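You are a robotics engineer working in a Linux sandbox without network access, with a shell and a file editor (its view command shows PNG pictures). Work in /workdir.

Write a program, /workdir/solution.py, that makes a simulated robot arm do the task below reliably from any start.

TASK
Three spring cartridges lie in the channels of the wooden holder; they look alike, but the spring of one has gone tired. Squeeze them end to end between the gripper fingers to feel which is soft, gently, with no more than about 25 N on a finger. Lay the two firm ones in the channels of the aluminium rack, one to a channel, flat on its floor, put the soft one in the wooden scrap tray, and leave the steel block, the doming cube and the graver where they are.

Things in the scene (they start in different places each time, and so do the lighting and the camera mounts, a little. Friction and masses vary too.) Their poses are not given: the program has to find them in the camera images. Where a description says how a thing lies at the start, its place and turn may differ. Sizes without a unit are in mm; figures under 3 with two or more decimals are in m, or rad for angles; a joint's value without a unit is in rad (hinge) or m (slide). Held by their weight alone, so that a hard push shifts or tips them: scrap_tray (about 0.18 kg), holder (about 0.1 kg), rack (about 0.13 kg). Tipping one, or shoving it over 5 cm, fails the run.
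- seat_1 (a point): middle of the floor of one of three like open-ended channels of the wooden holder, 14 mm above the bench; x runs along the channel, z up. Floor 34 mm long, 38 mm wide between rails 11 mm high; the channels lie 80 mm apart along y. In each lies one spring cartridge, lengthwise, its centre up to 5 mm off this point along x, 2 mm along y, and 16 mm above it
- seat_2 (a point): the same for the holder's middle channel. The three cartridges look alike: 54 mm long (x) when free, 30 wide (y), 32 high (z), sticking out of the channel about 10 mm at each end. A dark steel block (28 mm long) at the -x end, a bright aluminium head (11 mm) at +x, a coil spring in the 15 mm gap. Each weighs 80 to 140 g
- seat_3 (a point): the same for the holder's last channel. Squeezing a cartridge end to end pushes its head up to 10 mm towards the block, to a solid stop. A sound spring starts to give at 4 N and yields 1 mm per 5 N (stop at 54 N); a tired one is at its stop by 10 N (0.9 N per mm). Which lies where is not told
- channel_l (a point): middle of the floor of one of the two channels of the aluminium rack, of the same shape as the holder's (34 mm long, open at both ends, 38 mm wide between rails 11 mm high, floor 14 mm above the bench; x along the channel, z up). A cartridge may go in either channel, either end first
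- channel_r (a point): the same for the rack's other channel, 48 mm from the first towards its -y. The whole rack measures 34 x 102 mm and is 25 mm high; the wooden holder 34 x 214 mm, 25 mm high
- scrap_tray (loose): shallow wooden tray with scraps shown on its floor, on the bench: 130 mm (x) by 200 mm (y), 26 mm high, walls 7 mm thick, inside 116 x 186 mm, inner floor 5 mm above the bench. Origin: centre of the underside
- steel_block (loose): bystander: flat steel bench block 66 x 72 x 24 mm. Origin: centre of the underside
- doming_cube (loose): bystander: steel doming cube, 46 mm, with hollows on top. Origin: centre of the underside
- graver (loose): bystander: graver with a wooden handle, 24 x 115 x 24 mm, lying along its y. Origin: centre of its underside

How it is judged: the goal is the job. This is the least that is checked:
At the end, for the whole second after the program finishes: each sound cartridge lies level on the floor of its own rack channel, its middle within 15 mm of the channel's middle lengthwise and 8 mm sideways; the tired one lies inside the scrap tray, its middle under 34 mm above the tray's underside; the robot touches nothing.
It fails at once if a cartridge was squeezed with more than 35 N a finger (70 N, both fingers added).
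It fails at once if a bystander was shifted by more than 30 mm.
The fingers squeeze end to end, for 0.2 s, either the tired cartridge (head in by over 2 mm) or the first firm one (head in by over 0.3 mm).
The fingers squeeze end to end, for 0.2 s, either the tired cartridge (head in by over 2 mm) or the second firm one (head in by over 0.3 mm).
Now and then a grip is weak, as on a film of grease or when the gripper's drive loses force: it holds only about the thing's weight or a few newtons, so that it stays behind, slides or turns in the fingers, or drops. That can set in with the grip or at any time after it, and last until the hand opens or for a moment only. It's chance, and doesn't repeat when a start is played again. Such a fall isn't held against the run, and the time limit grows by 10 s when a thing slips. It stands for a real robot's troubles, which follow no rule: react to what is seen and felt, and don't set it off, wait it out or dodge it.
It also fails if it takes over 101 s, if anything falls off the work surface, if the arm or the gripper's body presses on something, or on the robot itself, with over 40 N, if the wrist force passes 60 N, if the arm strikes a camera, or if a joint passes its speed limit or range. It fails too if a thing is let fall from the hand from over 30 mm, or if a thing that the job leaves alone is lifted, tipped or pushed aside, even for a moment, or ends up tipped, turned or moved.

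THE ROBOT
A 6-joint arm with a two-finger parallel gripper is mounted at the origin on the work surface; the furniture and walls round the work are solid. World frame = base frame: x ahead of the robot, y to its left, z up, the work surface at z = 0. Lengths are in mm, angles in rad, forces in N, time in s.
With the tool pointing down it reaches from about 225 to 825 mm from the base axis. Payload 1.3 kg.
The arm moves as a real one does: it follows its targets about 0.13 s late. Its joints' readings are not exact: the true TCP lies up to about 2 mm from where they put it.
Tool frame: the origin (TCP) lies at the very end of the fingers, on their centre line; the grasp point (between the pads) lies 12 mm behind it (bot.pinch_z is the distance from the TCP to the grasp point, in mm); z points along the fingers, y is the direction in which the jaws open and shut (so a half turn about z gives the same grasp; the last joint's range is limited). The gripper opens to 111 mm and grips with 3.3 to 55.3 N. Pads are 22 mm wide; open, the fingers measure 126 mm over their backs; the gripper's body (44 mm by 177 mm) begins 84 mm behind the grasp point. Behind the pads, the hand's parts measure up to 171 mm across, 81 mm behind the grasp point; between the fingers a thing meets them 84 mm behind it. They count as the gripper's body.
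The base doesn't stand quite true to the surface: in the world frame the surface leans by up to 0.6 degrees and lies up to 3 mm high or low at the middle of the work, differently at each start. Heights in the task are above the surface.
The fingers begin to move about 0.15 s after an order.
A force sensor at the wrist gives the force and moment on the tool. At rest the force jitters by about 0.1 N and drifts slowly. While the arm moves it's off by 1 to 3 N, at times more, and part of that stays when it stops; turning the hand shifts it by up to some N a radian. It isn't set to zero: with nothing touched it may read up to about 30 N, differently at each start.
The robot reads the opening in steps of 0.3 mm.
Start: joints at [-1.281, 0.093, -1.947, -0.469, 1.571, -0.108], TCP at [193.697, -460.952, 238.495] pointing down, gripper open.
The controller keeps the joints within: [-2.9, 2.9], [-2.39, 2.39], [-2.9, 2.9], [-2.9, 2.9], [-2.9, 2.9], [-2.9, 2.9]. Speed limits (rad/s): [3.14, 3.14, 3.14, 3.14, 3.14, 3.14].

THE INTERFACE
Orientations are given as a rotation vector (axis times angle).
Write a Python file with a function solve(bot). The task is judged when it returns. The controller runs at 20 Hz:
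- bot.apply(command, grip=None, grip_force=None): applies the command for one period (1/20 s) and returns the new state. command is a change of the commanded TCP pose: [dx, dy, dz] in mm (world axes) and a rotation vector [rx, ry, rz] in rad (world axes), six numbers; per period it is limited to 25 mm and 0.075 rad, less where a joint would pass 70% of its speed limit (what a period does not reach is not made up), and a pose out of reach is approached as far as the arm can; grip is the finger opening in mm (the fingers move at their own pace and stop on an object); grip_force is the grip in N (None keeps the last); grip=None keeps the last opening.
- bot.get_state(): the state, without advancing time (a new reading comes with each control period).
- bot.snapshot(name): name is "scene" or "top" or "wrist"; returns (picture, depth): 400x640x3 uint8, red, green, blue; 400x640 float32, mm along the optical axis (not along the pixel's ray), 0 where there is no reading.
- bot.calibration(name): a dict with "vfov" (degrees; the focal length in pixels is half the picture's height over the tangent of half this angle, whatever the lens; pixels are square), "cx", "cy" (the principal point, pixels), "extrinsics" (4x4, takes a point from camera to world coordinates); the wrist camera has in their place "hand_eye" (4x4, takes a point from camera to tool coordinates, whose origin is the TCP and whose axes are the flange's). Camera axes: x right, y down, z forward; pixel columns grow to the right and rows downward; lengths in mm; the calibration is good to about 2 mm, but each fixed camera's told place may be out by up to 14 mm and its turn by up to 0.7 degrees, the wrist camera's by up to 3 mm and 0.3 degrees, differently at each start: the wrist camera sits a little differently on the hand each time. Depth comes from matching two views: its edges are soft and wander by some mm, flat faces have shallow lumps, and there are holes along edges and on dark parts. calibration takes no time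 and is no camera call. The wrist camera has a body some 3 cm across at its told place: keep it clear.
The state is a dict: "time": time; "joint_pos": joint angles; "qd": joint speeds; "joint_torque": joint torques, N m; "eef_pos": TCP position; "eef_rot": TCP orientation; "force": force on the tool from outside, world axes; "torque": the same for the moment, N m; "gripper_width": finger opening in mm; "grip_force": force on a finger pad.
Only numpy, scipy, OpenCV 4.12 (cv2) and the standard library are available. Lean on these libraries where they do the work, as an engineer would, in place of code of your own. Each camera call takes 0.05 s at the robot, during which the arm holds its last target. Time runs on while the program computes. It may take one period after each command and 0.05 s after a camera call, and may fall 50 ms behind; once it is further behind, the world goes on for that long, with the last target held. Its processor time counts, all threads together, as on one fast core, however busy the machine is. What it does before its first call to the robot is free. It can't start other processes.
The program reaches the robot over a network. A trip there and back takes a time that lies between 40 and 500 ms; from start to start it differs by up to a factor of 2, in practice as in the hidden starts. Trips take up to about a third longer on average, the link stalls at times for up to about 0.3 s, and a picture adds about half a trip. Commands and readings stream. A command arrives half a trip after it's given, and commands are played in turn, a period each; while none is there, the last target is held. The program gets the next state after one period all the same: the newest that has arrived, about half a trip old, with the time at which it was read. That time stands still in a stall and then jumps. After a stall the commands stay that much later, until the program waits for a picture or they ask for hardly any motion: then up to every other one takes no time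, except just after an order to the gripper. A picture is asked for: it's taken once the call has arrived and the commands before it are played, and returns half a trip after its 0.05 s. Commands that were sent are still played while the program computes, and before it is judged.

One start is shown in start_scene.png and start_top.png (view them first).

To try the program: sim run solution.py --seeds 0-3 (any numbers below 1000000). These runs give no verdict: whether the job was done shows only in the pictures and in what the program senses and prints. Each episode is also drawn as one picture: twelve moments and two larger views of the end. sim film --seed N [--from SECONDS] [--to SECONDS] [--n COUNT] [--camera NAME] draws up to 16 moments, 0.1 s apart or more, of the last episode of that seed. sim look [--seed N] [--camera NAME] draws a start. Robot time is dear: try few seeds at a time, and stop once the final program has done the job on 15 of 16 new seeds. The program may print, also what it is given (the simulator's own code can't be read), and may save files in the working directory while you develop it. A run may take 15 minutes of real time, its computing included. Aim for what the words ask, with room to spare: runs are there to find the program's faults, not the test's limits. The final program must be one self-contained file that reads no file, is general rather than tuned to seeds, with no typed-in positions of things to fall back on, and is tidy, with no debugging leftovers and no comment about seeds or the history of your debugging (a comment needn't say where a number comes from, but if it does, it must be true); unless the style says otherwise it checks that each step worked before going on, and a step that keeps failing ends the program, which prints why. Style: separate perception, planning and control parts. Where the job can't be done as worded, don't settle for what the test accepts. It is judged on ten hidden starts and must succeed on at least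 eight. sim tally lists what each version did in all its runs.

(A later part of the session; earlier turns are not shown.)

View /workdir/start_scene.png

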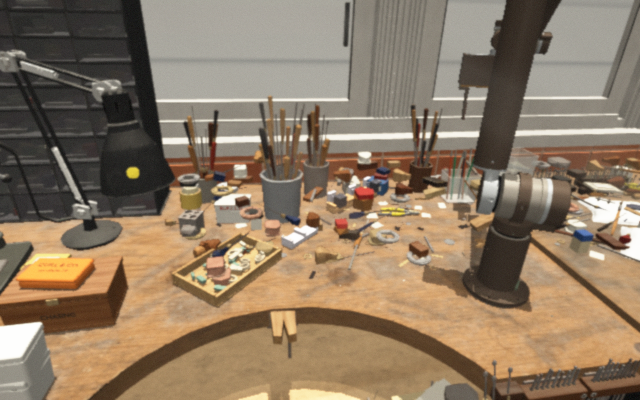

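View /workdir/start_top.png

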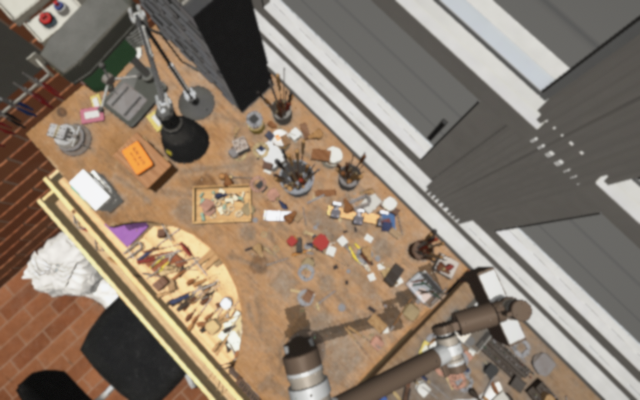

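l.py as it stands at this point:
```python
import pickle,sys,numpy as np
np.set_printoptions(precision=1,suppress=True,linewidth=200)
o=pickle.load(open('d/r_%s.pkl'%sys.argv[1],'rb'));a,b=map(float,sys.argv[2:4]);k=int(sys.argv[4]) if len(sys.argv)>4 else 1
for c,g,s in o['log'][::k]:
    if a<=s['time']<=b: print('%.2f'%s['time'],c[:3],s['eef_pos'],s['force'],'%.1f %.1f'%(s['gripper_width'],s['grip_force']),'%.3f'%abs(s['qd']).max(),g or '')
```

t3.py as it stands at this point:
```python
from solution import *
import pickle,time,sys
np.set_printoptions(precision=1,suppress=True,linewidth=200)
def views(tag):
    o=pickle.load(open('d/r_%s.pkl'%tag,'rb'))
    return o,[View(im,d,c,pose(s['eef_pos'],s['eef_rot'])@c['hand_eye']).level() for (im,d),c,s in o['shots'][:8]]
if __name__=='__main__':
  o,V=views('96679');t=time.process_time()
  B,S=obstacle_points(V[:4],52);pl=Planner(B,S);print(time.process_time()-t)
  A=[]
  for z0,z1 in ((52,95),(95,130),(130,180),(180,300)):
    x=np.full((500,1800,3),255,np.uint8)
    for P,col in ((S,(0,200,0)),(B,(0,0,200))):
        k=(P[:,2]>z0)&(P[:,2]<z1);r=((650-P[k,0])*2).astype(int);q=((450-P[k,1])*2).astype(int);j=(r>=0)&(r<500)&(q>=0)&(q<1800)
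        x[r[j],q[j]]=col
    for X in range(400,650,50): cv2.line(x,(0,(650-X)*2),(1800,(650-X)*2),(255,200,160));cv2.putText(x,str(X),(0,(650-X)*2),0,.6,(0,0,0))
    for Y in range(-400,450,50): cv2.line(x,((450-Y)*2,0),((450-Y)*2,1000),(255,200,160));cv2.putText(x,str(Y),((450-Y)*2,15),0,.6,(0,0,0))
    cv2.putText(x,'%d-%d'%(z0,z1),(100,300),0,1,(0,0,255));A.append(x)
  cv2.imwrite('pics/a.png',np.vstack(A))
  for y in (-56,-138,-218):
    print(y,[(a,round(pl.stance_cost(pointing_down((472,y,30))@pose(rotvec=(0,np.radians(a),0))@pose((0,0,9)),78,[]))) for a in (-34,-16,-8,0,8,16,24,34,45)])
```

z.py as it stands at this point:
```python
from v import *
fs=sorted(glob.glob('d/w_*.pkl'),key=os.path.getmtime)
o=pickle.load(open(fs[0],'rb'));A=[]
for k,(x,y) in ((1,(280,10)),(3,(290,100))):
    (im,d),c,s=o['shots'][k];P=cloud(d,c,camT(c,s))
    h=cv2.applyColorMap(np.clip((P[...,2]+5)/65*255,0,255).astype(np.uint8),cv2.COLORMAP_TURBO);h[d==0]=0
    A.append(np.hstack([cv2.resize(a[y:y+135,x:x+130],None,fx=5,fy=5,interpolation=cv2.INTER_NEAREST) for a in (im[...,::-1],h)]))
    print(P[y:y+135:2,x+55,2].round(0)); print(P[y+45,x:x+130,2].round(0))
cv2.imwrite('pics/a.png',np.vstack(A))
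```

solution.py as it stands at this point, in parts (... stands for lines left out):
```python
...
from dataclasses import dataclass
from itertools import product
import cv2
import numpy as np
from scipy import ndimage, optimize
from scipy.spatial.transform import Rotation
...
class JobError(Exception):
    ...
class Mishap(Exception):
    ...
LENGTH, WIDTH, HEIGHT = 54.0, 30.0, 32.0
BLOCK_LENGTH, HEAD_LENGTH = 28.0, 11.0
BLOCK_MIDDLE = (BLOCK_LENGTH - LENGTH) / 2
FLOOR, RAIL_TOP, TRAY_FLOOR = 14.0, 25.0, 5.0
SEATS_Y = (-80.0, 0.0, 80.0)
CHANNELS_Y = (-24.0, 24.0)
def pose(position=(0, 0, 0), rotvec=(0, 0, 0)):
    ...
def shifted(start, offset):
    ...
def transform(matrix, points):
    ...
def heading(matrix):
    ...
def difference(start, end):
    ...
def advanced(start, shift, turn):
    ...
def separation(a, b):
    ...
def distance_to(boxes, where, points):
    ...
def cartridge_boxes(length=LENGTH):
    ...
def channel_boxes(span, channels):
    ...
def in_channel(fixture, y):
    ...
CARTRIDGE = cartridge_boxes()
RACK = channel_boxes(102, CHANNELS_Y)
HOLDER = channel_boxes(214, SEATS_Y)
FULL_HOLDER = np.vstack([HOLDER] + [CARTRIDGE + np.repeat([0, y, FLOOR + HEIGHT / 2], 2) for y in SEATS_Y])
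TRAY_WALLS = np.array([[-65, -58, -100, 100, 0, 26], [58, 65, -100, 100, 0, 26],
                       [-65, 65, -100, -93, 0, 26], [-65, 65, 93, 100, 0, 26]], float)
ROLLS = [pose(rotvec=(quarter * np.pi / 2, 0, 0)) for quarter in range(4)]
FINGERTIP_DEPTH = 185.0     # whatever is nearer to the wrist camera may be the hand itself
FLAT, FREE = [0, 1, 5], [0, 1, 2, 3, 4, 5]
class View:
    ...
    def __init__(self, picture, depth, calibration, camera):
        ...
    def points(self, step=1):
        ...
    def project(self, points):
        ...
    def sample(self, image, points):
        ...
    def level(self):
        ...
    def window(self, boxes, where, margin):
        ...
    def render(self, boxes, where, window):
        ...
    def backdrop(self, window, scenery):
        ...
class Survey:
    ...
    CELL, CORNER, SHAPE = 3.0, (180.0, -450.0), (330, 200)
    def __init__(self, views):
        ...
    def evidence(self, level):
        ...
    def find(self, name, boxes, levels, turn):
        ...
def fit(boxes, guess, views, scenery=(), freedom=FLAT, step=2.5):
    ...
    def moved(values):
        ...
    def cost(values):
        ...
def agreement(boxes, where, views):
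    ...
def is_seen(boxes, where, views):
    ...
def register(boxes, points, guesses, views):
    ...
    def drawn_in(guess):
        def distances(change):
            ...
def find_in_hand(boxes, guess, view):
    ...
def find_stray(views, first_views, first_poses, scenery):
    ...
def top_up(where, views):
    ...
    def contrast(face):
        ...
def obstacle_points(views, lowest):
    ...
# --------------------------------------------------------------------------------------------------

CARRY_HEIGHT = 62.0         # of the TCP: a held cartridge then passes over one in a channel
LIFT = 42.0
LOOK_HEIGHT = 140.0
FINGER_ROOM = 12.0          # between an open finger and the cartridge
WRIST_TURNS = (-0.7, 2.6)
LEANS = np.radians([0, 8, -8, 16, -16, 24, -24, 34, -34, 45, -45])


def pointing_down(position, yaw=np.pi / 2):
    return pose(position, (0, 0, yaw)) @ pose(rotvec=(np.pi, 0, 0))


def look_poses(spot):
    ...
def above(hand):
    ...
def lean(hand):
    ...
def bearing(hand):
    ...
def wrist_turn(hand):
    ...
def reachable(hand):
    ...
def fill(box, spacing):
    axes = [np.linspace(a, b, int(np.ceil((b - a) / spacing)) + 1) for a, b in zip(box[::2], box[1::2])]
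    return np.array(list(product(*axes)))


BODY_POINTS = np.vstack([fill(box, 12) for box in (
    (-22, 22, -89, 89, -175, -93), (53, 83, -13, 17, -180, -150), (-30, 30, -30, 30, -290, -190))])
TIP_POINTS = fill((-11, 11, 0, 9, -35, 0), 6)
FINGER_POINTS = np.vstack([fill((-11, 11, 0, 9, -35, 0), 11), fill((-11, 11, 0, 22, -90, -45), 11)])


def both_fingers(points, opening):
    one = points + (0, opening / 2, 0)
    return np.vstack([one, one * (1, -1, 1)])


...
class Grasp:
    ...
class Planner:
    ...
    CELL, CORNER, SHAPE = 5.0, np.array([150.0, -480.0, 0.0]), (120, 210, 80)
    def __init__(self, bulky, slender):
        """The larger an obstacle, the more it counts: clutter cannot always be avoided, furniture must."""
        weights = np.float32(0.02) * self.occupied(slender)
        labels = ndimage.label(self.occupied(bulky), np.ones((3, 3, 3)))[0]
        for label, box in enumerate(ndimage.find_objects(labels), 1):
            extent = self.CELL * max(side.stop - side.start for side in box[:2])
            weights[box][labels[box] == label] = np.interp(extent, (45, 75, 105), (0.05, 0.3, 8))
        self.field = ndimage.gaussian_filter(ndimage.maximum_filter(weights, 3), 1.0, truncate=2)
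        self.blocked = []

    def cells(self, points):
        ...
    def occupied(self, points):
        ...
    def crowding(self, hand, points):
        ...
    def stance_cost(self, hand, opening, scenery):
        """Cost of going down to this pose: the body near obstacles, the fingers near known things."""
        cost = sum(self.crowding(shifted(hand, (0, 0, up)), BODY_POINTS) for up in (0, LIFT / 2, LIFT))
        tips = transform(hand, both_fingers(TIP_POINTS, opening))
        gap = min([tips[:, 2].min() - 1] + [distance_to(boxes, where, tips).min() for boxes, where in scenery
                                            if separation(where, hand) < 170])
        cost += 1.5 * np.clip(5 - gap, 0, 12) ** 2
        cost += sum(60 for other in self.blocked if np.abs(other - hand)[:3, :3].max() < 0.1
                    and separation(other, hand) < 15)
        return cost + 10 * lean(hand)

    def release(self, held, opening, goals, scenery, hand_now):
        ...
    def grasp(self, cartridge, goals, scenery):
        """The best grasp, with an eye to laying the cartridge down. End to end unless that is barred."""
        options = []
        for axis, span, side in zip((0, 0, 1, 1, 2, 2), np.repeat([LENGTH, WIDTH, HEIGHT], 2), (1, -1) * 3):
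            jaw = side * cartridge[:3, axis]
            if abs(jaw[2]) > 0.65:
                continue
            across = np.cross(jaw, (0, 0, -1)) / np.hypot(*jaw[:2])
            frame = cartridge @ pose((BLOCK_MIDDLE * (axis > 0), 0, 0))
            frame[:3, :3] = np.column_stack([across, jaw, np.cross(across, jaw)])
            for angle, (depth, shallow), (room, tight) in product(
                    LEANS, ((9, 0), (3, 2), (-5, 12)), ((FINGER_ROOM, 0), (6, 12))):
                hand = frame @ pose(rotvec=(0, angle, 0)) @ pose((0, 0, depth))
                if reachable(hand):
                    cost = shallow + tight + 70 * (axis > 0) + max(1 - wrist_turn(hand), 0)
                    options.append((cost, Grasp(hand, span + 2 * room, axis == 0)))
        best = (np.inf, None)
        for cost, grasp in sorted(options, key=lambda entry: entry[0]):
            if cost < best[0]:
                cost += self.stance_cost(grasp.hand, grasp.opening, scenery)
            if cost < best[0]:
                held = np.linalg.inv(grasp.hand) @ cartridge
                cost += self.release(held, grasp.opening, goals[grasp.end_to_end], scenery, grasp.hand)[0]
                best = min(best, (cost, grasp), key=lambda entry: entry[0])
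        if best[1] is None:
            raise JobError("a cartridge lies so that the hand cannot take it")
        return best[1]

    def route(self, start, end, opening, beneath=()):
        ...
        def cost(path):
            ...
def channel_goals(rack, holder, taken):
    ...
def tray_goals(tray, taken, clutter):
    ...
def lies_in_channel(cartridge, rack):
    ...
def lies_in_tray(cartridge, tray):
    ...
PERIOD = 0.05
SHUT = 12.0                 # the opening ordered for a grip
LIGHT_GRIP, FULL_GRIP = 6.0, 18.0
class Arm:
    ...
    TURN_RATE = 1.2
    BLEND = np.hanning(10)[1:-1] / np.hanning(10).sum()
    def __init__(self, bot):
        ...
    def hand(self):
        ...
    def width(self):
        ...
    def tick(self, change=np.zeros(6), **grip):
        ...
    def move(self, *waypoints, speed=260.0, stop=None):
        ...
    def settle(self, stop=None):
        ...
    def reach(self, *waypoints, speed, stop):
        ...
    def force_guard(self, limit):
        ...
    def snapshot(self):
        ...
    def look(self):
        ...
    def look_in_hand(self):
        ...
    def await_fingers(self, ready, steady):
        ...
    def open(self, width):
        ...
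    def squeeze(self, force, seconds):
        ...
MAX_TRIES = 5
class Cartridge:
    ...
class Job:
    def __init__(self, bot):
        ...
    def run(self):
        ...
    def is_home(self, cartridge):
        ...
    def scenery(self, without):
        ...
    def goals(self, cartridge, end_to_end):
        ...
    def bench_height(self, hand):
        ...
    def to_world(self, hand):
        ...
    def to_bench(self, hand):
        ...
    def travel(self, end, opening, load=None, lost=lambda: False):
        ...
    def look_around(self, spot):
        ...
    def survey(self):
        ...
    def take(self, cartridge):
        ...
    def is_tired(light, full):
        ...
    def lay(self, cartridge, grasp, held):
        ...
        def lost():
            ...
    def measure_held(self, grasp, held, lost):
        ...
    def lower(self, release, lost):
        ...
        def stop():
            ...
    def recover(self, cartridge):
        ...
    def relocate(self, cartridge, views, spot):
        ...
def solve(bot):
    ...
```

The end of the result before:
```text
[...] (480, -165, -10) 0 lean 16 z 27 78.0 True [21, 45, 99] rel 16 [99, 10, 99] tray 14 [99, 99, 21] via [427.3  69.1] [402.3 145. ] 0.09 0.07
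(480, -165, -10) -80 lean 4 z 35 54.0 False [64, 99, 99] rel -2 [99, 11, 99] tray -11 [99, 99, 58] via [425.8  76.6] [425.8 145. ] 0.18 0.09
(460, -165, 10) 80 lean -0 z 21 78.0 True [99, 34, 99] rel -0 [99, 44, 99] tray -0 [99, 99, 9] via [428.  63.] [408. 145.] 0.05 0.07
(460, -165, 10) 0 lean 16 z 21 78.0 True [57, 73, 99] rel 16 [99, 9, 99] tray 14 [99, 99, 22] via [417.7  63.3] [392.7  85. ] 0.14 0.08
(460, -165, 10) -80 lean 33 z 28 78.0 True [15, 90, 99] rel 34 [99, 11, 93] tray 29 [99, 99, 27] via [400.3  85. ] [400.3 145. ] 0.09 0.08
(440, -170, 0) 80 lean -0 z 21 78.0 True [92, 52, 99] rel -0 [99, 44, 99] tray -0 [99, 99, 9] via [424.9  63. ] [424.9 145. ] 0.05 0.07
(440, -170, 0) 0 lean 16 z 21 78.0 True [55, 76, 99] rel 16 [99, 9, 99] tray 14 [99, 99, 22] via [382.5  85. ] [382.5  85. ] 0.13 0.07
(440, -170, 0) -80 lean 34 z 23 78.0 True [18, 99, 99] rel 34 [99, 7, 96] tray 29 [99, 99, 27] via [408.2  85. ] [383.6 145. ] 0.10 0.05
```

```bash
cd /workdir; cat > pr.py <<'E'
def solve(bot):
    arm=Arm(bot);x,y,z=arm.target[:3,3];arm.tick(grip=5)
    arm.move(pointing_down((0.85*x,0.85*y,z+80),heading(arm.target)+.5),pointing_down((330,-190,280)));arm.snapshot()
    for x,y,z0,z1 in ((322,-190,145,100),(348,-45,120,75),(352,45,78,35),(430,65,70,30),(328,165,65,25)):
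        arm.move(pointing_down((x,y,z0+5)),speed=150,stop=arm.force_guard(8));arm.settle()
        f=arm.state['force'].copy()
        ok=arm.reach(pointing_down((x,y,z1)),speed=30,stop=arm.force_guard(4))
        print(x,y,ok,arm.hand[:3,3].round(1),(arm.state['force']-f).round(1))
        arm.move(pointing_down((x,y,z0+5)),speed=150)
E
cat solution.py pr.py > run.py; sim run run.py --seeds 0; cat solution.py dev.py > run.py; sim run run.py --seeds 1-4
```

```text
seed 0: ran (27.57 s)
  peaks (forces smoothed over 0.04 s; joint_speed as a share of its limit): {'wrist_N': 2.16, 'joint_speed': 0.37}
  printed:
    322 -190 True [ 322.5 -190.2  100.8] [-0.1  0.4 -0.2]
    348 -45 True [348.5 -45.3  75.8] [0.3 0.2 0. ]
    352 45 True [352.5  44.7  35.8] [-0.   0.4  0. ]
    430 65 True [430.4  64.8  30.8] [ 0.1  0.2 -0.2]
    328 165 True [328.4 164.7  25.9] [-0.1  0.2  0.1]
seed 0 drawn, picture: /workdir/pics/film_12_0.png
1 run
seed 1: ran (77.64 s, 2.15 s of it while the program computed)
  peaks (forces smoothed over 0.04 s; joint_speed as a share of its limit): {'wrist_N': 24.19, 'joint_speed': 0.4}
  printed:
    tag 96679
      [16.8] holder [ 471.  -137.6] -0 rack [480.8 165. ] tray [484.7 361.3]
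       grasp [470.4 -56.   21. ] [180.    0.   90.9] 78.0 True
    firm: 53.5 mm at 6 N, 51.0 mm at 18 N
      [25.7] held [-1.1 -1.5 -9.4] [179.6  -0.7  89.9] 51.019
      [30.1] laid [3.4 0.1 0.3] [-0.7  1.  -0.5] True
       grasp [ 467.7 -137.9   21. ] [180.    0.   88.9] 78.0 True
    firm: 53.5 mm at 6 N, 51.0 mm at 18 N
      [39.8] held [-0.8 -1.5 -9.3] [178.5  -1.2  89.4] 51.019
      [44.2] laid [3.7 0.6 0.2] [-0.6  0.9 -1.6] True
       grasp [ 472.6 -218.1   27.5] [180.   34.   85.2] 78.0 True
    49.5 s: the hand met something on its way down
      [53.4] found [ 473.2 -218.5   30.7] [ 1.1  0.1 -5.4] [70.9  0. ]
       grasp [ 472.6 -224.8   24.3] [-179.9   45.    84.7] 78.0 True
    57.2 s: the hand met something on its way down
      [61.1] found [ 472.5 -218.7   30.7] [ 1.1  0.3 -4.6] [72.3  0.6]
       grasp [ 472.7 -216.6   35.2] [-179.7   24.    85.5] 78.0 True
    tired: 48.8 mm at 6 N, 43.8 mm at 18 N
      [71.6] held [-0.4 -1.6  5.3] [-155.     0.4   86.7] 43.82000000000001
      [76.2] laid [ 3.6 25.3 21.3] [ 0.5  1.  -0.5] True
    done: the firm cartridges lie in the rack, the tired one in the tray
    end 76.1833 max grip 18.1
seed 2: ran (62.18 s, 1.53 s of it while the program computed)
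  peaks (forces smoothed over 0.04 s; joint_speed as a share of its limit): {'wrist_N': 7.33, 'joint_speed': 0.37}
  printed:
    tag 76501
      [16.1] holder [ 459.2 -139.1] -8 rack [487.8 138.2] tray [499.9 318.5]
       grasp [470.6 -58.8  21. ] [180.   0.  82.] 78.0 True
    firm: 53.5 mm at 6 N, 51.0 mm at 18 N
      [25.1] held [-0.3  0.8 -9.4] [179.    0.1  90.4] 51.019
      [29.7] laid [4.  0.3 0. ] [-1.7  0.9  0.3] True
       grasp [ 463.7 -142.    21.3] [180.   16.   81.2] 78.0 True
    firm: 53.5 mm at 6 N, 51.0 mm at 18 N
      [39.6] held [-1.7  0.8 -9.7] [-164.3   -0.5   90.6] 51.019
      [44.2] laid [ 4.3 -0.4  0.2] [-1.3  0.7  0.2] True
       grasp [ 445.8 -221.4   21.8] [180.   24.   82.1] 78.0 True
    tired: 48.2 mm at 6 N, 43.5 mm at 18 N
      [55.7] held [-0.2  0.6 -9.4] [-156.6   -0.1   91.8] 43.507000000000005
      [60.7] laid [ 4.5 54.  21.4] [ 0.6  0.6 29.9] True
    done: the firm cartridges lie in the rack, the tired one in the tray
    end 60.75 max grip 19.9
seed 3: ran (61.4 s, 1.68 s of it while the program computed)
  peaks (forces smoothed over 0.04 s; joint_speed as a share of its limit): {'wrist_N': 6.43, 'joint_speed': 0.36}
  printed:
    tag 79704
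      [16.4] holder [ 438.  -147.1] -1 rack [435.3 151.8] tray [497.1 354.2]
       grasp [438.9 -66.5  21. ] [180.    0.   91.2] 78.0 True
    firm: 53.8 mm at 6 N, 51.0 mm at 18 N
      [24.9] held [ 0.2  0.5 -9. ] [179.1   0.4  91. ] 51.019
      [29.4] laid [ 3.1  0.8 -0. ] [-2.2  0.7  0.3] True
       grasp [ 436.5 -147.5   21.1] [180.    8.   88.9] 78.0 True
    firm: 53.8 mm at 6 N, 51.0 mm at 18 N
      [38.7] held [ 0.3  0.4 -8.6] [-173.4   -0.1   91.2] 51.019
      [43.3] laid [3.6 0.1 0. ] [-1.7 -0.   0.7] True
       grasp [ 431.3 -227.7   21.3] [180.   16.   88.6] 78.0 True
    tired: 48.2 mm at 6 N, 43.8 mm at 18 N
      [55.1] held [ 0.6  0.2 -8.4] [-164.8   -0.2   91.1] 43.507000000000005
      [60.0] laid [ 2.  26.8 21.2] [ 0.6  0.7 29.8] True
    done: the firm cartridges lie in the rack, the tired one in the tray
    end 59.9833 max grip 18.4
seed 4: ran (58.03 s, 1.51 s of it while the program computed)
  peaks (forces smoothed over 0.04 s; joint_speed as a share of its limit): {'wrist_N': 7.75, 'joint_speed': 0.37}
  printed:
    tag 97263
      [15.3] holder [ 451.5 -139. ] -2 rack [459.2 137.6] tray [471.8 319.7]
       grasp [453.5 -57.4  21. ] [180.    0.   86.9] 78.0 True
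    firm: 53.5 mm at 6 N, 51.0 mm at 18 N
      [23.4] held [-0.5  0.7 -9.2] [178.2  -0.1  90.9] 51.019
      [27.5] laid [3.7 1.3 0.3] [-1.1  0.3  0.5] True
       grasp [ 456.6 -140.9   21.8] [180.   24.   87.4] 78.0 True
    firm: 53.5 mm at 6 N, 51.0 mm at 18 N
      [36.7] held [-1.6  0.5 -7.8] [-156.9   -1.9   89.5] 51.019
      [41.2] laid [ 2.8 -0.2  0.4] [-0.5  0.5 -0.4] True
       grasp [ 451.7 -218.9   21.3] [-180.    16.    90.1] 78.0 True
    tired: 48.2 mm at 6 N, 43.8 mm at 18 N
      [51.9] held [-1.2  0.7 -8.4] [-164.7   -0.8   90.3] 43.82000000000001
      [56.6] laid [ -7.  -55.   21.7] [ 0.3 -0.6 -0.8] True
    done: the firm cartridges lie in the rack, the tired one in the tray
    end 56.6917 max grip 18.1
seed 1 drawn, picture: /workdir/pics/film_16_1.png
seed 2 drawn, picture: /workdir/pics/film_16_2.png
seed 3 drawn, picture: /workdir/pics/film_16_3.png
seed 4 drawn, picture: /workdir/pics/film_16_4.png
4 run
```

```bash
cd /workdir; python3 l.py 96679 48.6 50 2; echo; python3 l.py 96679 56.3 57.5 2; echo;  python3 l.py 96679 63.2 67 3; sim film --seed 1 --from 48.5 --to 50 --n 6 --camera scene
```

View /workdir/pics/film_16_1.png

```text
48.62 [ 0.  -0.  -1.9] [ 474.4 -218.4   44.4] [ 0.3 -4.5 -2.6] 77.9 0.0 0.122 
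48.69 [ 0.  -0.  -1.7] [ 473.9 -218.4   41.6] [ 0.6 -4.5 -3. ] 77.9 0.0 0.118 
48.82 [ 0. -0. -1.] [ 474.  -218.5   38.4] [-4.  -2.7  3. ] 77.9 2.5 0.179 
48.92 [ 0.  -0.   0.7] [ 474.4 -219.8   39.2] [-10.   -2.    9.9] 77.9 6.2 0.158 
49.02 [ 0.  -0.   2.9] [ 475.2 -220.2   38.7] [-13.9  -0.2  13.1] 77.9 7.8 0.126 
49.12 [ 0.  -0.   5.2] [ 475.3 -220.3   38.7] [-14.3  -0.3  12.7] 77.9 7.6 0.003 
49.23 [ 0.  -0.   5.7] [ 475.1 -220.1   38.7] [-11.2  -1.2  11.2] 77.9 7.0 0.194 
49.33 [ 0.  -0.   4.2] [ 473.6 -219.    39.3] [ 2.4 -6.7  2.3] 77.9 2.2 0.321 
49.41 [ 0.  -0.   1.7] [ 470.  -218.6   40.6] [-1.4 -5.7 -3.7] 77.9 0.0 0.393 
49.52 [ 0.  -0.   0.2] [ 472.2 -214.9   51.9] [ 0.8 -5.2 -2.1] 77.9 0.0 0.311 
49.61 [0. 0. 0.] [ 472.6 -213.    59.2] [-0.5 -3.6 -3. ] 77.9 0.0 0.210 
49.73 [0. 0. 0.] [ 471.2 -215.5   64.7] [ 0.4 -4.9 -2.7] 77.9 0.0 0.069 
49.83 [0. 0. 0.] [ 471.1 -216.7   66.5] [ 0.8 -4.4 -2.5] 77.9 0.0 0.026 
49.89 [0.  0.  0.1] [ 471.5 -217.2   67.4] [ 0.6 -4.4 -2.4] 77.9 0.0 0.015 

56.32 [ 0.  -0.  -1.9] [ 472.6 -224.4   58.7] [ 0.3 -4.2 -2.9] 77.9 0.0 0.112 
56.39 [ 0.  -0.  -1.9] [ 472.9 -224.6   56.2] [ 0.5 -4.5 -2.4] 77.9 0.0 0.114 
56.52 [ 0.  -0.  -1.9] [ 473.1 -224.8   52.4] [-1.7 -3.4  0.7] 77.9 1.7 0.139 
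56.61 [ 0.  -0.   0.1] [ 473.7 -225.2   52.1] [-8.9  1.4  8.6] 77.9 5.6 0.183 
56.71 [ 0.  -0.   1.5] [ 474.6 -226.    51.9] [-10.4   4.7  10.6] 77.9 6.9 0.269 
56.80 [ 0.  -0.   3.7] [ 475.3 -226.8   52. ] [-12.1   6.9  14.7] 77.9 8.6 0.085 
56.90 [ 0.  -0.   4.4] [ 475.4 -226.9   52. ] [-11.9   7.1  15. ] 77.9 8.4 0.021 
57.02 [ 0.  -0.   2.6] [ 475.1 -226.2   51.7] [-7.6  2.   9.9] 77.9 6.1 0.264 
57.11 [ 0.  -0.   0.6] [ 473.9 -225.3   52.2] [ 1.8 -4.   0.7] 77.9 1.8 0.344 
57.22 [0. 0. 0.] [ 473.  -225.1   56.8] [ 1.3 -3.4 -3.8] 77.9 0.0 0.205 
57.30 [0. 0. 0.] [ 473.3 -225.2   61.5] [ 0.8 -4.1 -2.7] 77.9 0.0 0.110 
57.42 [0. 0. 0.] [ 473.6 -225.2   64.4] [ 0.3 -4.6 -2.2] 77.9 0.0 0.034 

63.27 [0. 0. 0.] [ 473.4 -215.3   76.7] [ 0.6 -4.4 -2.4] 77.9 0.0 0.010 
63.39 [ 0.   0.  -0.6] [ 473.2 -215.8   76.7] [ 0.4 -4.7 -2.4] 77.9 0.0 0.006 
63.57 [ 0.   0.  -1.8] [ 473.1 -216.1   76.6] [ 0.5 -4.4 -2.7] 77.9 0.0 0.028 
63.71 [ 0.  0. -2.] [ 473.6 -216.3   75.2] [ 0.6 -4.  -2. ] 77.9 0.0 0.071 
63.87 [ 0.  0. -2.] [ 474.6 -216.7   70.8] [ 0.9 -4.3 -2.4] 77.9 0.0 0.121 
63.99 [ 0.  0. -2.] [ 475.6 -217.1   66.5] [ 1.2 -4.3 -2. ] 77.9 0.0 0.142 
64.15 [ 0.  0. -2.] [ 474.4 -216.7   59.4] [-0.3 -3.9 -2.2] 77.9 0.0 0.130 
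64.31 [ 0.  0. -2.] [ 473.7 -216.4   52.6] [ 0.6 -4.6 -2.4] 77.9 0.0 0.126 
64.45 [ 0.   0.  -1.4] [ 473.4 -216.3   46.7] [ 0.8 -4.6 -2.3] 77.9 0.0 0.125 
64.61 [ 0.   0.  -0.2] [ 473.2 -216.2   40.4] [ 0.8 -4.6 -2. ] 77.9 0.0 0.110 
64.75 [0. 0. 0.] [ 473.  -216.1   36.2] [ 0.7 -4.4 -2.5] 77.9 0.0 0.058 
64.91 [0. 0. 0.] [ 473.1 -216.2   34.9] [ 0.8 -4.4 -2.1] 77.9 0.0 0.008 {'grip': 12.0, 'grip_force': 6.0}
65.07 [0. 0. 0.] [ 473.1 -216.2   34.9] [ 0.5 -4.5 -2.3] 77.9 0.0 0.002 
65.19 [0. 0. 0.] [ 473.1 -216.2   34.8] [ 0.5 -4.4 -2.2] 75.4 0.0 0.002 
65.37 [0. 0. 0.] [ 473.  -216.3   34.9] [ 0.3 -4.2 -1.7] 50.4 5.5 0.046 
65.52 [0. 0. 0.] [ 473.  -216.4   34.9] [ 0.4 -4.2 -2.2] 48.8 5.9 0.004 
65.67 [0. 0. 0.] [ 473.  -216.4   34.9] [ 0.7 -4.4 -2.2] 48.8 5.9 0.005 
65.81 [0. 0. 0.] [ 473.1 -216.5   35. ] [ 0.5 -4.4 -2.2] 43.8 17.8 0.002 
65.94 [0. 0. 0.] [ 473.1 -216.6   35. ] [ 0.6 -4.5 -1.7] 43.8 17.8 0.002 
66.11 [0. 0. 0.] [ 473.1 -216.5   35. ] [ 0.6 -4.5 -2. ] 43.8 17.8 0.003 
66.26 [0.  0.  0.9] [ 473.1 -216.5   35. ] [ 0.5 -4.6 -2.2] 43.8 17.8 0.002 
66.39 [0.  0.  2.9] [ 473.1 -216.5   35. ] [ 0.6 -4.6 -2.2] 43.8 17.8 0.001 
66.56 [0.  0.  3.2] [ 472.7 -216.4   35. ] [ 1.6 -4.9 -1. ] 43.8 17.8 0.146 
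66.70 [0.  0.  3.2] [ 471.  -215.6   39.8] [ 0.4 -4.6 -3.6] 43.8 17.8 0.205 
66.86 [0.  0.  2.9] [ 470.3 -215.4   51.2] [-0.1 -4.7 -3.6] 43.8 17.8 0.209 
67.00 [0.  0.  0.9] [ 470.7 -215.5   61.4] [ 0.1 -4.2 -3.1] 43.8 17.8 0.200 
picture: /workdir/pics/part_2_1.png
```

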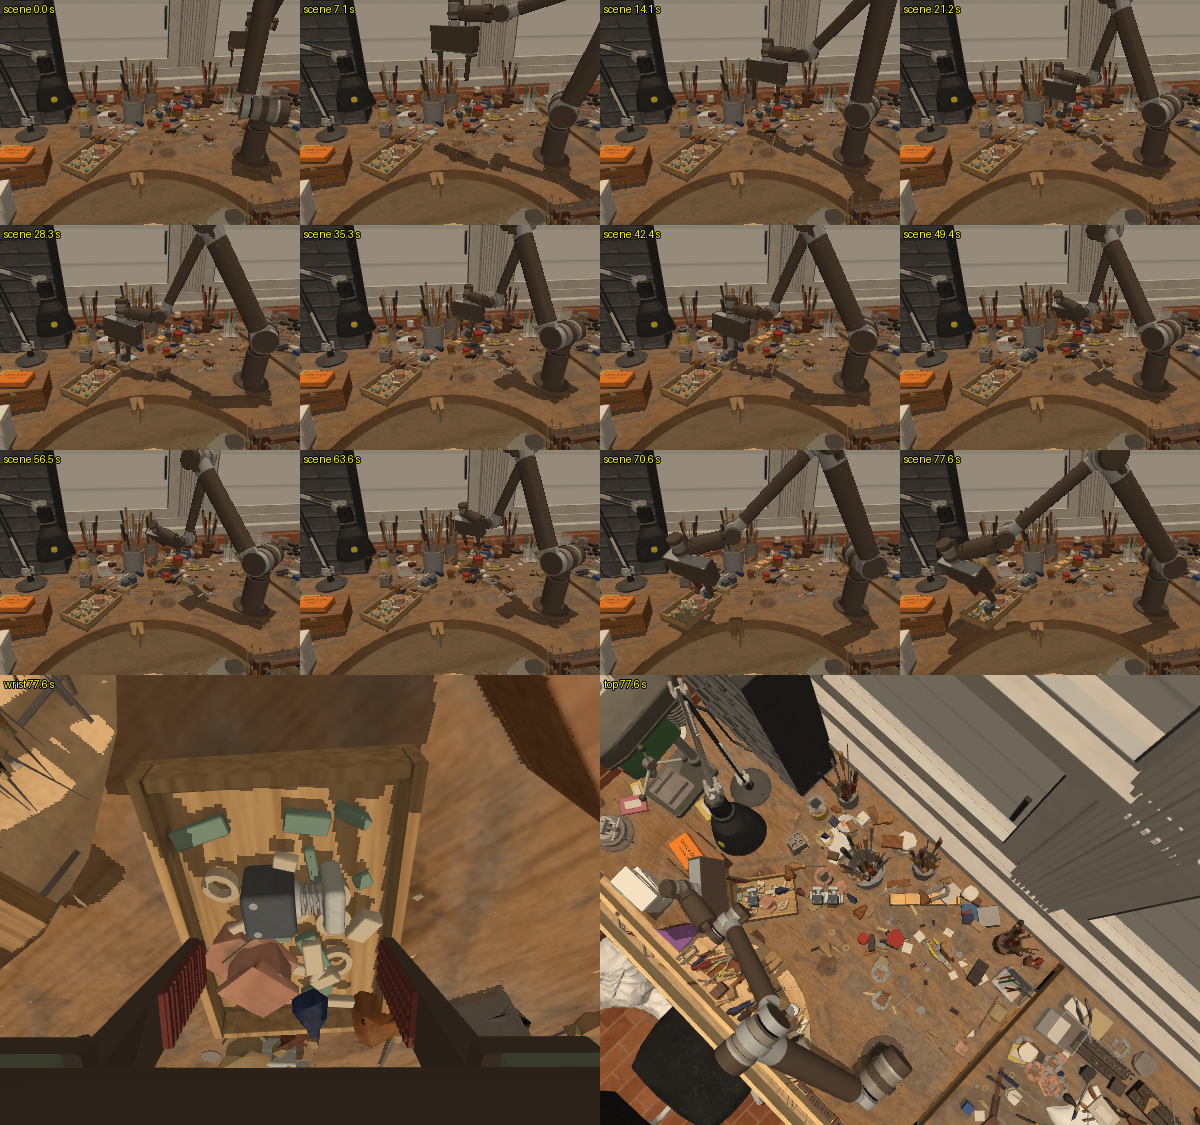

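```bash
cd /workdir; cat > edlib.py <<'E'
s=open('solution.py').read()
def rep(a,b):
    global s
    assert s.count(a)==1,(s.count(a),a); s=s.replace(a,b)
def save(): open('solution.py','w').write(s)
E
cat > ed2.py <<'E'
from edlib import *
rep('''        labels = ndimage.label(self.occupied(bulky), np.ones((3, 3, 3)))[0]
''','''        occupied = self.occupied(bulky)
        labels = ndimage.label(ndimage.maximum_filter(occupied, (3, 3, 1)))[0] * occupied
''')
rep("np.interp(extent, (45, 75, 105), (0.05, 0.3, 8))","np.interp(extent, (55, 70, 150), (0.1, 3, 8))")
rep("LEANS = np.radians([0, 8, -8, 16, -16, 24, -24, 34, -34, 45, -45])","LEANS = np.radians([0] + [sign * angle for angle in (8, 15, 20, 25, 30, 37, 45) for sign in (1, -1)])")
rep('''        cost = sum(self.crowding(shifted(hand, (0, 0, up)), BODY_POINTS) for up in (0, LIFT / 2, LIFT))
''','''        points = np.vstack([BODY_POINTS, both_fingers(ROOT_POINTS, opening)])
        cost = sum(self.crowding(shifted(hand, (0, 0, up)), points) for up in (0, LIFT / 3, 2 * LIFT / 3, LIFT))
''')
rep('''FINGER_POINTS = np.vstack([fill((-11, 11, 0, 9, -35, 0), 11), fill((-11, 11, 0, 22, -90, -45), 11)])
''','''ROOT_POINTS = fill((-11, 11, 0, 26, -88, -66), 13)
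FINGER_POINTS = np.vstack([fill((-11, 11, 0, 12, -52, 0), 13), ROOT_POINTS])
''')
rep("((9, 0), (3, 2), (-5, 12))","((9, 0), (3, 3), (-3, 12))")
save()
E
python3 ed2.py; cat > t4.py <<'E'
from t3 import *
D=np.vstack([fill((-22,22,-88.5,88.5,-175,-96),4),fill((53,83,-13,17,-180,-150),5)]);F=np.vstack([fill((-11,11,0,8,-40,0),4),fill((-11,11,0,18,-70,-40),4),fill((-11,11,0,28,-93,-70),4)])
def cyl(P,x,y,r,h):
    a=np.hypot(P[:,0]-x,P[:,1]-y)-r;b=P[:,2]-h;return (np.hypot(a.clip(0),b.clip(0))+np.minimum(np.maximum(a,b),0)).min()
def clr(h,op):
    P=np.vstack([transform(shifted(h,(0,0,u)),np.vstack([D,both_fingers(F,op)])) for u in (0,20,42)])
    a=(778-P[:,0]+P[:,1])/1.414;b=abs(P[:,2]-135)-20
    return [int(v) for v in ((np.hypot(a.clip(0),b.clip(0))+np.minimum(np.maximum(a,b),0)).min(),cyl(P,563,-135,37,103),cyl(P,552,35,55,127))]
if __name__=='__main__':
  PL=[];A=[]
  for tag in ('96679','76501','79704','97263'):
    o,V=views(tag);B,S=obstacle_points(V[:4],52);PL.append(Planner(B,S))
    A.append(np.hstack([cv2.resize(cv2.applyColorMap((np.sqrt(PL[-1].field[30:100,30:130,a:b].max(2)/8)*255).astype(np.uint8)[::-1,::-1],cv2.COLORMAP_TURBO),None,fx=5,fy=5,interpolation=0) for a,b in ((12,21),(24,32),(33,60))]))
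  cv2.imwrite('pics/a.png',np.vstack(A))
  for hx,hy,yaw in ((450,-140,0),(471,-138,0),(480,-120,10),(480,-120,-10),(480,-140,0),(480,-165,10),(480,-165,-10),(460,-165,10),(460,-165,-10),(440,-170,0)):
    H=pose((hx,hy,0),(0,0,np.radians(yaw)));R=pose((480,140,0),(0,0,.1));T=pose((515,365,0));sc=[(HOLDER,H),(RACK,R),(TRAY_WALLS,T)]
    for i,y in enumerate((80,0,-80)):
      c=in_channel(H,y);tk=[in_channel(R,24)] if i else [];out=''
      for pl in PL:
        goals={True:channel_goals(R,H,tk),False:tray_goals(T,[],B)[:5]};t=time.process_time();sc2=sc+[(CARTRIDGE,k) for k in tk]
        g=pl.grasp(c,goals,sc2);t1=time.process_time()-t;held=np.linalg.inv(g.hand)@c
        r=pl.release(held,78,goals[g.end_to_end],sc2,g.hand)[1]
        out+=' | %3.0f z%.0f %s%.0f %s r%d'%(np.degrees(np.arcsin(-g.hand[1,2])),g.hand[2,3],'E' if g.end_to_end else 'S',g.opening,clr(g.hand,g.opening),min(clr(r,g.opening)))
      print((hx,hy,yaw),y,out,'%.2f'%t1)
E
OMP_NUM_THREADS=1 python3 t4.py
```

View /workdir/pics/a.png

```text
(450, -140, 0) 80  |  -0 z27 E78 [111, 29, 19] r58 |  -0 z27 E78 [111, 29, 19] r58 |  -0 z27 E78 [111, 29, 19] r58 |  -0 z21 E78 [111, 25, 19] r58 0.06
(450, -140, 0) 0  |   8 z27 E78 [64, 9, 67] r22 |   8 z27 E78 [64, 9, 67] r22 |   8 z27 E78 [64, 9, 67] r22 |   8 z27 E78 [64, 9, 67] r22 0.18
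(450, -140, 0) -80  |  20 z27 E78 [21, 7, 97] r22 |  20 z27 E78 [21, 7, 97] r22 |  20 z27 E78 [21, 7, 97] r22 |  20 z27 E78 [21, 7, 97] r22 0.12
(471, -138, 0) 80  |  -0 z21 E78 [97, 22, 16] r58 |  -0 z21 E78 [97, 22, 16] r58 |  -0 z21 E78 [97, 22, 16] r58 |  -0 z21 E78 [97, 22, 16] r58 0.05
(471, -138, 0) 0  |  30 z33 E66 [78, 2, 12] r26 |  30 z33 E66 [78, 2, 12] r26 |  30 z33 E66 [78, 2, 12] r26 |  30 z33 E66 [78, 2, 12] r26 0.19
(471, -138, 0) -80  |  25 z33 E78 [15, 7, 72] r24 |  25 z33 E78 [15, 7, 72] r24 |  25 z33 E78 [15, 7, 72] r24 |  25 z33 E78 [15, 7, 72] r24 0.11
(480, -120, 10) 80  | -15 z27 E78 [92, 29, 8] r30 | -20 z22 E78 [80, 20, 14] r20 | -15 z27 E78 [92, 29, 8] r30 | -15 z27 E78 [92, 29, 8] r30 0.10
(480, -120, 10) 0  |  25 z27 E78 [90, 0, 14] r22 |  25 z27 E78 [90, 0, 14] r22 |  25 z27 E78 [90, 0, 14] r22 |  25 z27 E78 [90, 0, 14] r22 0.12
(480, -120, 10) -80  |  15 z33 E78 [13, -5, 79] r23 |  15 z33 E78 [13, -5, 79] r23 |  20 z33 E78 [20, -9, 68] r24 |  15 z33 E78 [13, -5, 79] r23 0.17
(480, -120, -10) 80  |  -8 z21 E78 [76, 13, 18] r44 |  -8 z21 E78 [76, 13, 18] r44 |  -8 z21 E78 [76, 13, 18] r44 |  -0 z27 E78 [86, 29, 8] r58 0.09
(480, -120, -10) 0  |   8 z33 E78 [48, -9, 44] r23 |  -0 z33 E78 [40, -9, 64] r10 |   8 z33 E78 [48, -9, 44] r23 |   8 z33 E78 [48, -9, 44] r23 0.29
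(480, -120, -10) -80  |  20 z33 E78 [15, 7, 65] r24 |  20 z33 E78 [15, 7, 65] r24 |  20 z33 E78 [15, 7, 65] r24 |  20 z33 E78 [15, 7, 65] r24 0.12
(480, -140, 0) 80  |  -0 z21 E78 [90, 21, 18] r58 |  -0 z21 E78 [90, 21, 18] r58 |  -0 z21 E78 [90, 21, 18] r58 |  -0 z21 E78 [90, 21, 18] r58 0.05
(480, -140, 0) 0  |   8 z33 E78 [43, -10, 55] r23 |  -0 z33 E78 [33, -10, 76] r10 |   8 z33 E78 [43, -10, 55] r23 |   8 z33 E78 [43, -10, 55] r23 0.23
(480, -140, 0) -80  |  30 z33 E78 [14, -1, 55] r25 |  30 z33 E78 [14, -1, 55] r25 |  30 z33 E78 [14, -1, 55] r25 |  30 z33 E78 [14, -1, 55] r25 0.22
(480, -165, 10) 80  |   8 z21 E78 [100, 24, 15] r69 |  -0 z21 E78 [90, 15, 29] r58 |   8 z21 E78 [100, 24, 15] r69 |   8 z21 E78 [100, 24, 15] r69 0.06
(480, -165, 10) 0  |   8 z33 E78 [36, -7, 77] r23 |  -0 z33 E78 [25, -6, 97] r10 |   8 z33 E78 [36, -7, 77] r23 |   8 z33 E78 [36, -7, 77] r23 0.16
(480, -165, 10) -80  |  36 z32 E78 [10, -7, 69] r26 |  36 z32 E78 [10, -7, 69] r26 |  36 z32 E78 [10, -7, 69] r26 |  36 z32 E78 [10, -7, 69] r26 0.17
(480, -165, -10) 80  |  15 z27 E78 [69, 1, 23] r69 |  15 z27 E78 [69, 1, 23] r69 |  20 z27 E78 [73, 1, 12] r69 |  20 z27 E78 [73, 1, 12] r69 0.10
(480, -165, -10) 0  |   8 z33 E78 [16, -6, 67] r23 |   8 z33 E78 [16, -6, 67] r23 |   8 z33 E78 [16, -6, 67] r23 |   8 z33 E78 [16, -6, 67] r23 0.14
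(480, -165, -10) -80  |   3 z33 S54 [18, 76, 155] r169 |   3 z33 S54 [18, 76, 155] r169 |   3 z33 S54 [18, 76, 155] r169 |   3 z33 S54 [18, 76, 155] r169 0.38
(460, -165, 10) 80  |  -0 z21 E78 [104, 18, 32] r58 |  -0 z21 E78 [104, 18, 32] r58 |  -0 z21 E78 [104, 18, 32] r58 |  -0 z21 E78 [104, 18, 32] r58 0.06
(460, -165, 10) 0  |  36 z32 E78 [82, 9, 27] r26 |   8 z27 E78 [50, 2, 86] r22 |   8 z27 E66 [50, 8, 86] r23 |   8 z27 E78 [50, 2, 86] r22 0.23
(460, -165, 10) -80  |  29 z33 E78 [16, 1, 92] r25 |  29 z33 E78 [16, 1, 92] r25 |  29 z33 E78 [16, 1, 92] r25 |  29 z33 E78 [16, 1, 92] r25 0.15
(460, -165, -10) 80  |  15 z27 E78 [83, 11, 23] r69 |  15 z27 E78 [83, 11, 23] r69 |  15 z27 E78 [83, 11, 23] r69 |  20 z27 E78 [87, 15, 12] r69 0.07
(460, -165, -10) 0  |   8 z27 E78 [30, 2, 72] r22 |  -0 z27 E78 [23, 9, 94] r10 |   8 z27 E78 [30, 2, 72] r22 |   8 z27 E78 [30, 2, 72] r22 0.13
(460, -165, -10) -80  |  36 z32 E78 [13, 7, 67] r26 |  36 z32 E78 [13, 7, 67] r26 |  36 z32 E78 [13, 7, 67] r26 |  36 z32 E78 [13, 7, 67] r26 0.11
(440, -170, 0) 80  |  -0 z27 E78 [97, 20, 50] r58 |  -0 z21 E78 [97, 14, 50] r58 |  -0 z27 E78 [97, 20, 50] r58 |  -0 z27 E78 [97, 20, 50] r58 0.05
(440, -170, 0) 0  |   8 z27 E78 [49, 16, 92] r22 |   8 z27 E78 [49, 16, 92] r22 |   8 z27 E78 [49, 16, 92] r22 |   8 z27 E78 [49, 16, 92] r22 0.16
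(440, -170, 0) -80  |  30 z27 E78 [19, 19, 102] r22 |  37 z23 E78 [24, 9, 94] r19 |  30 z33 E78 [21, 19, 101] r25 |  30 z33 E78 [21, 19, 101] r25 0.09
```

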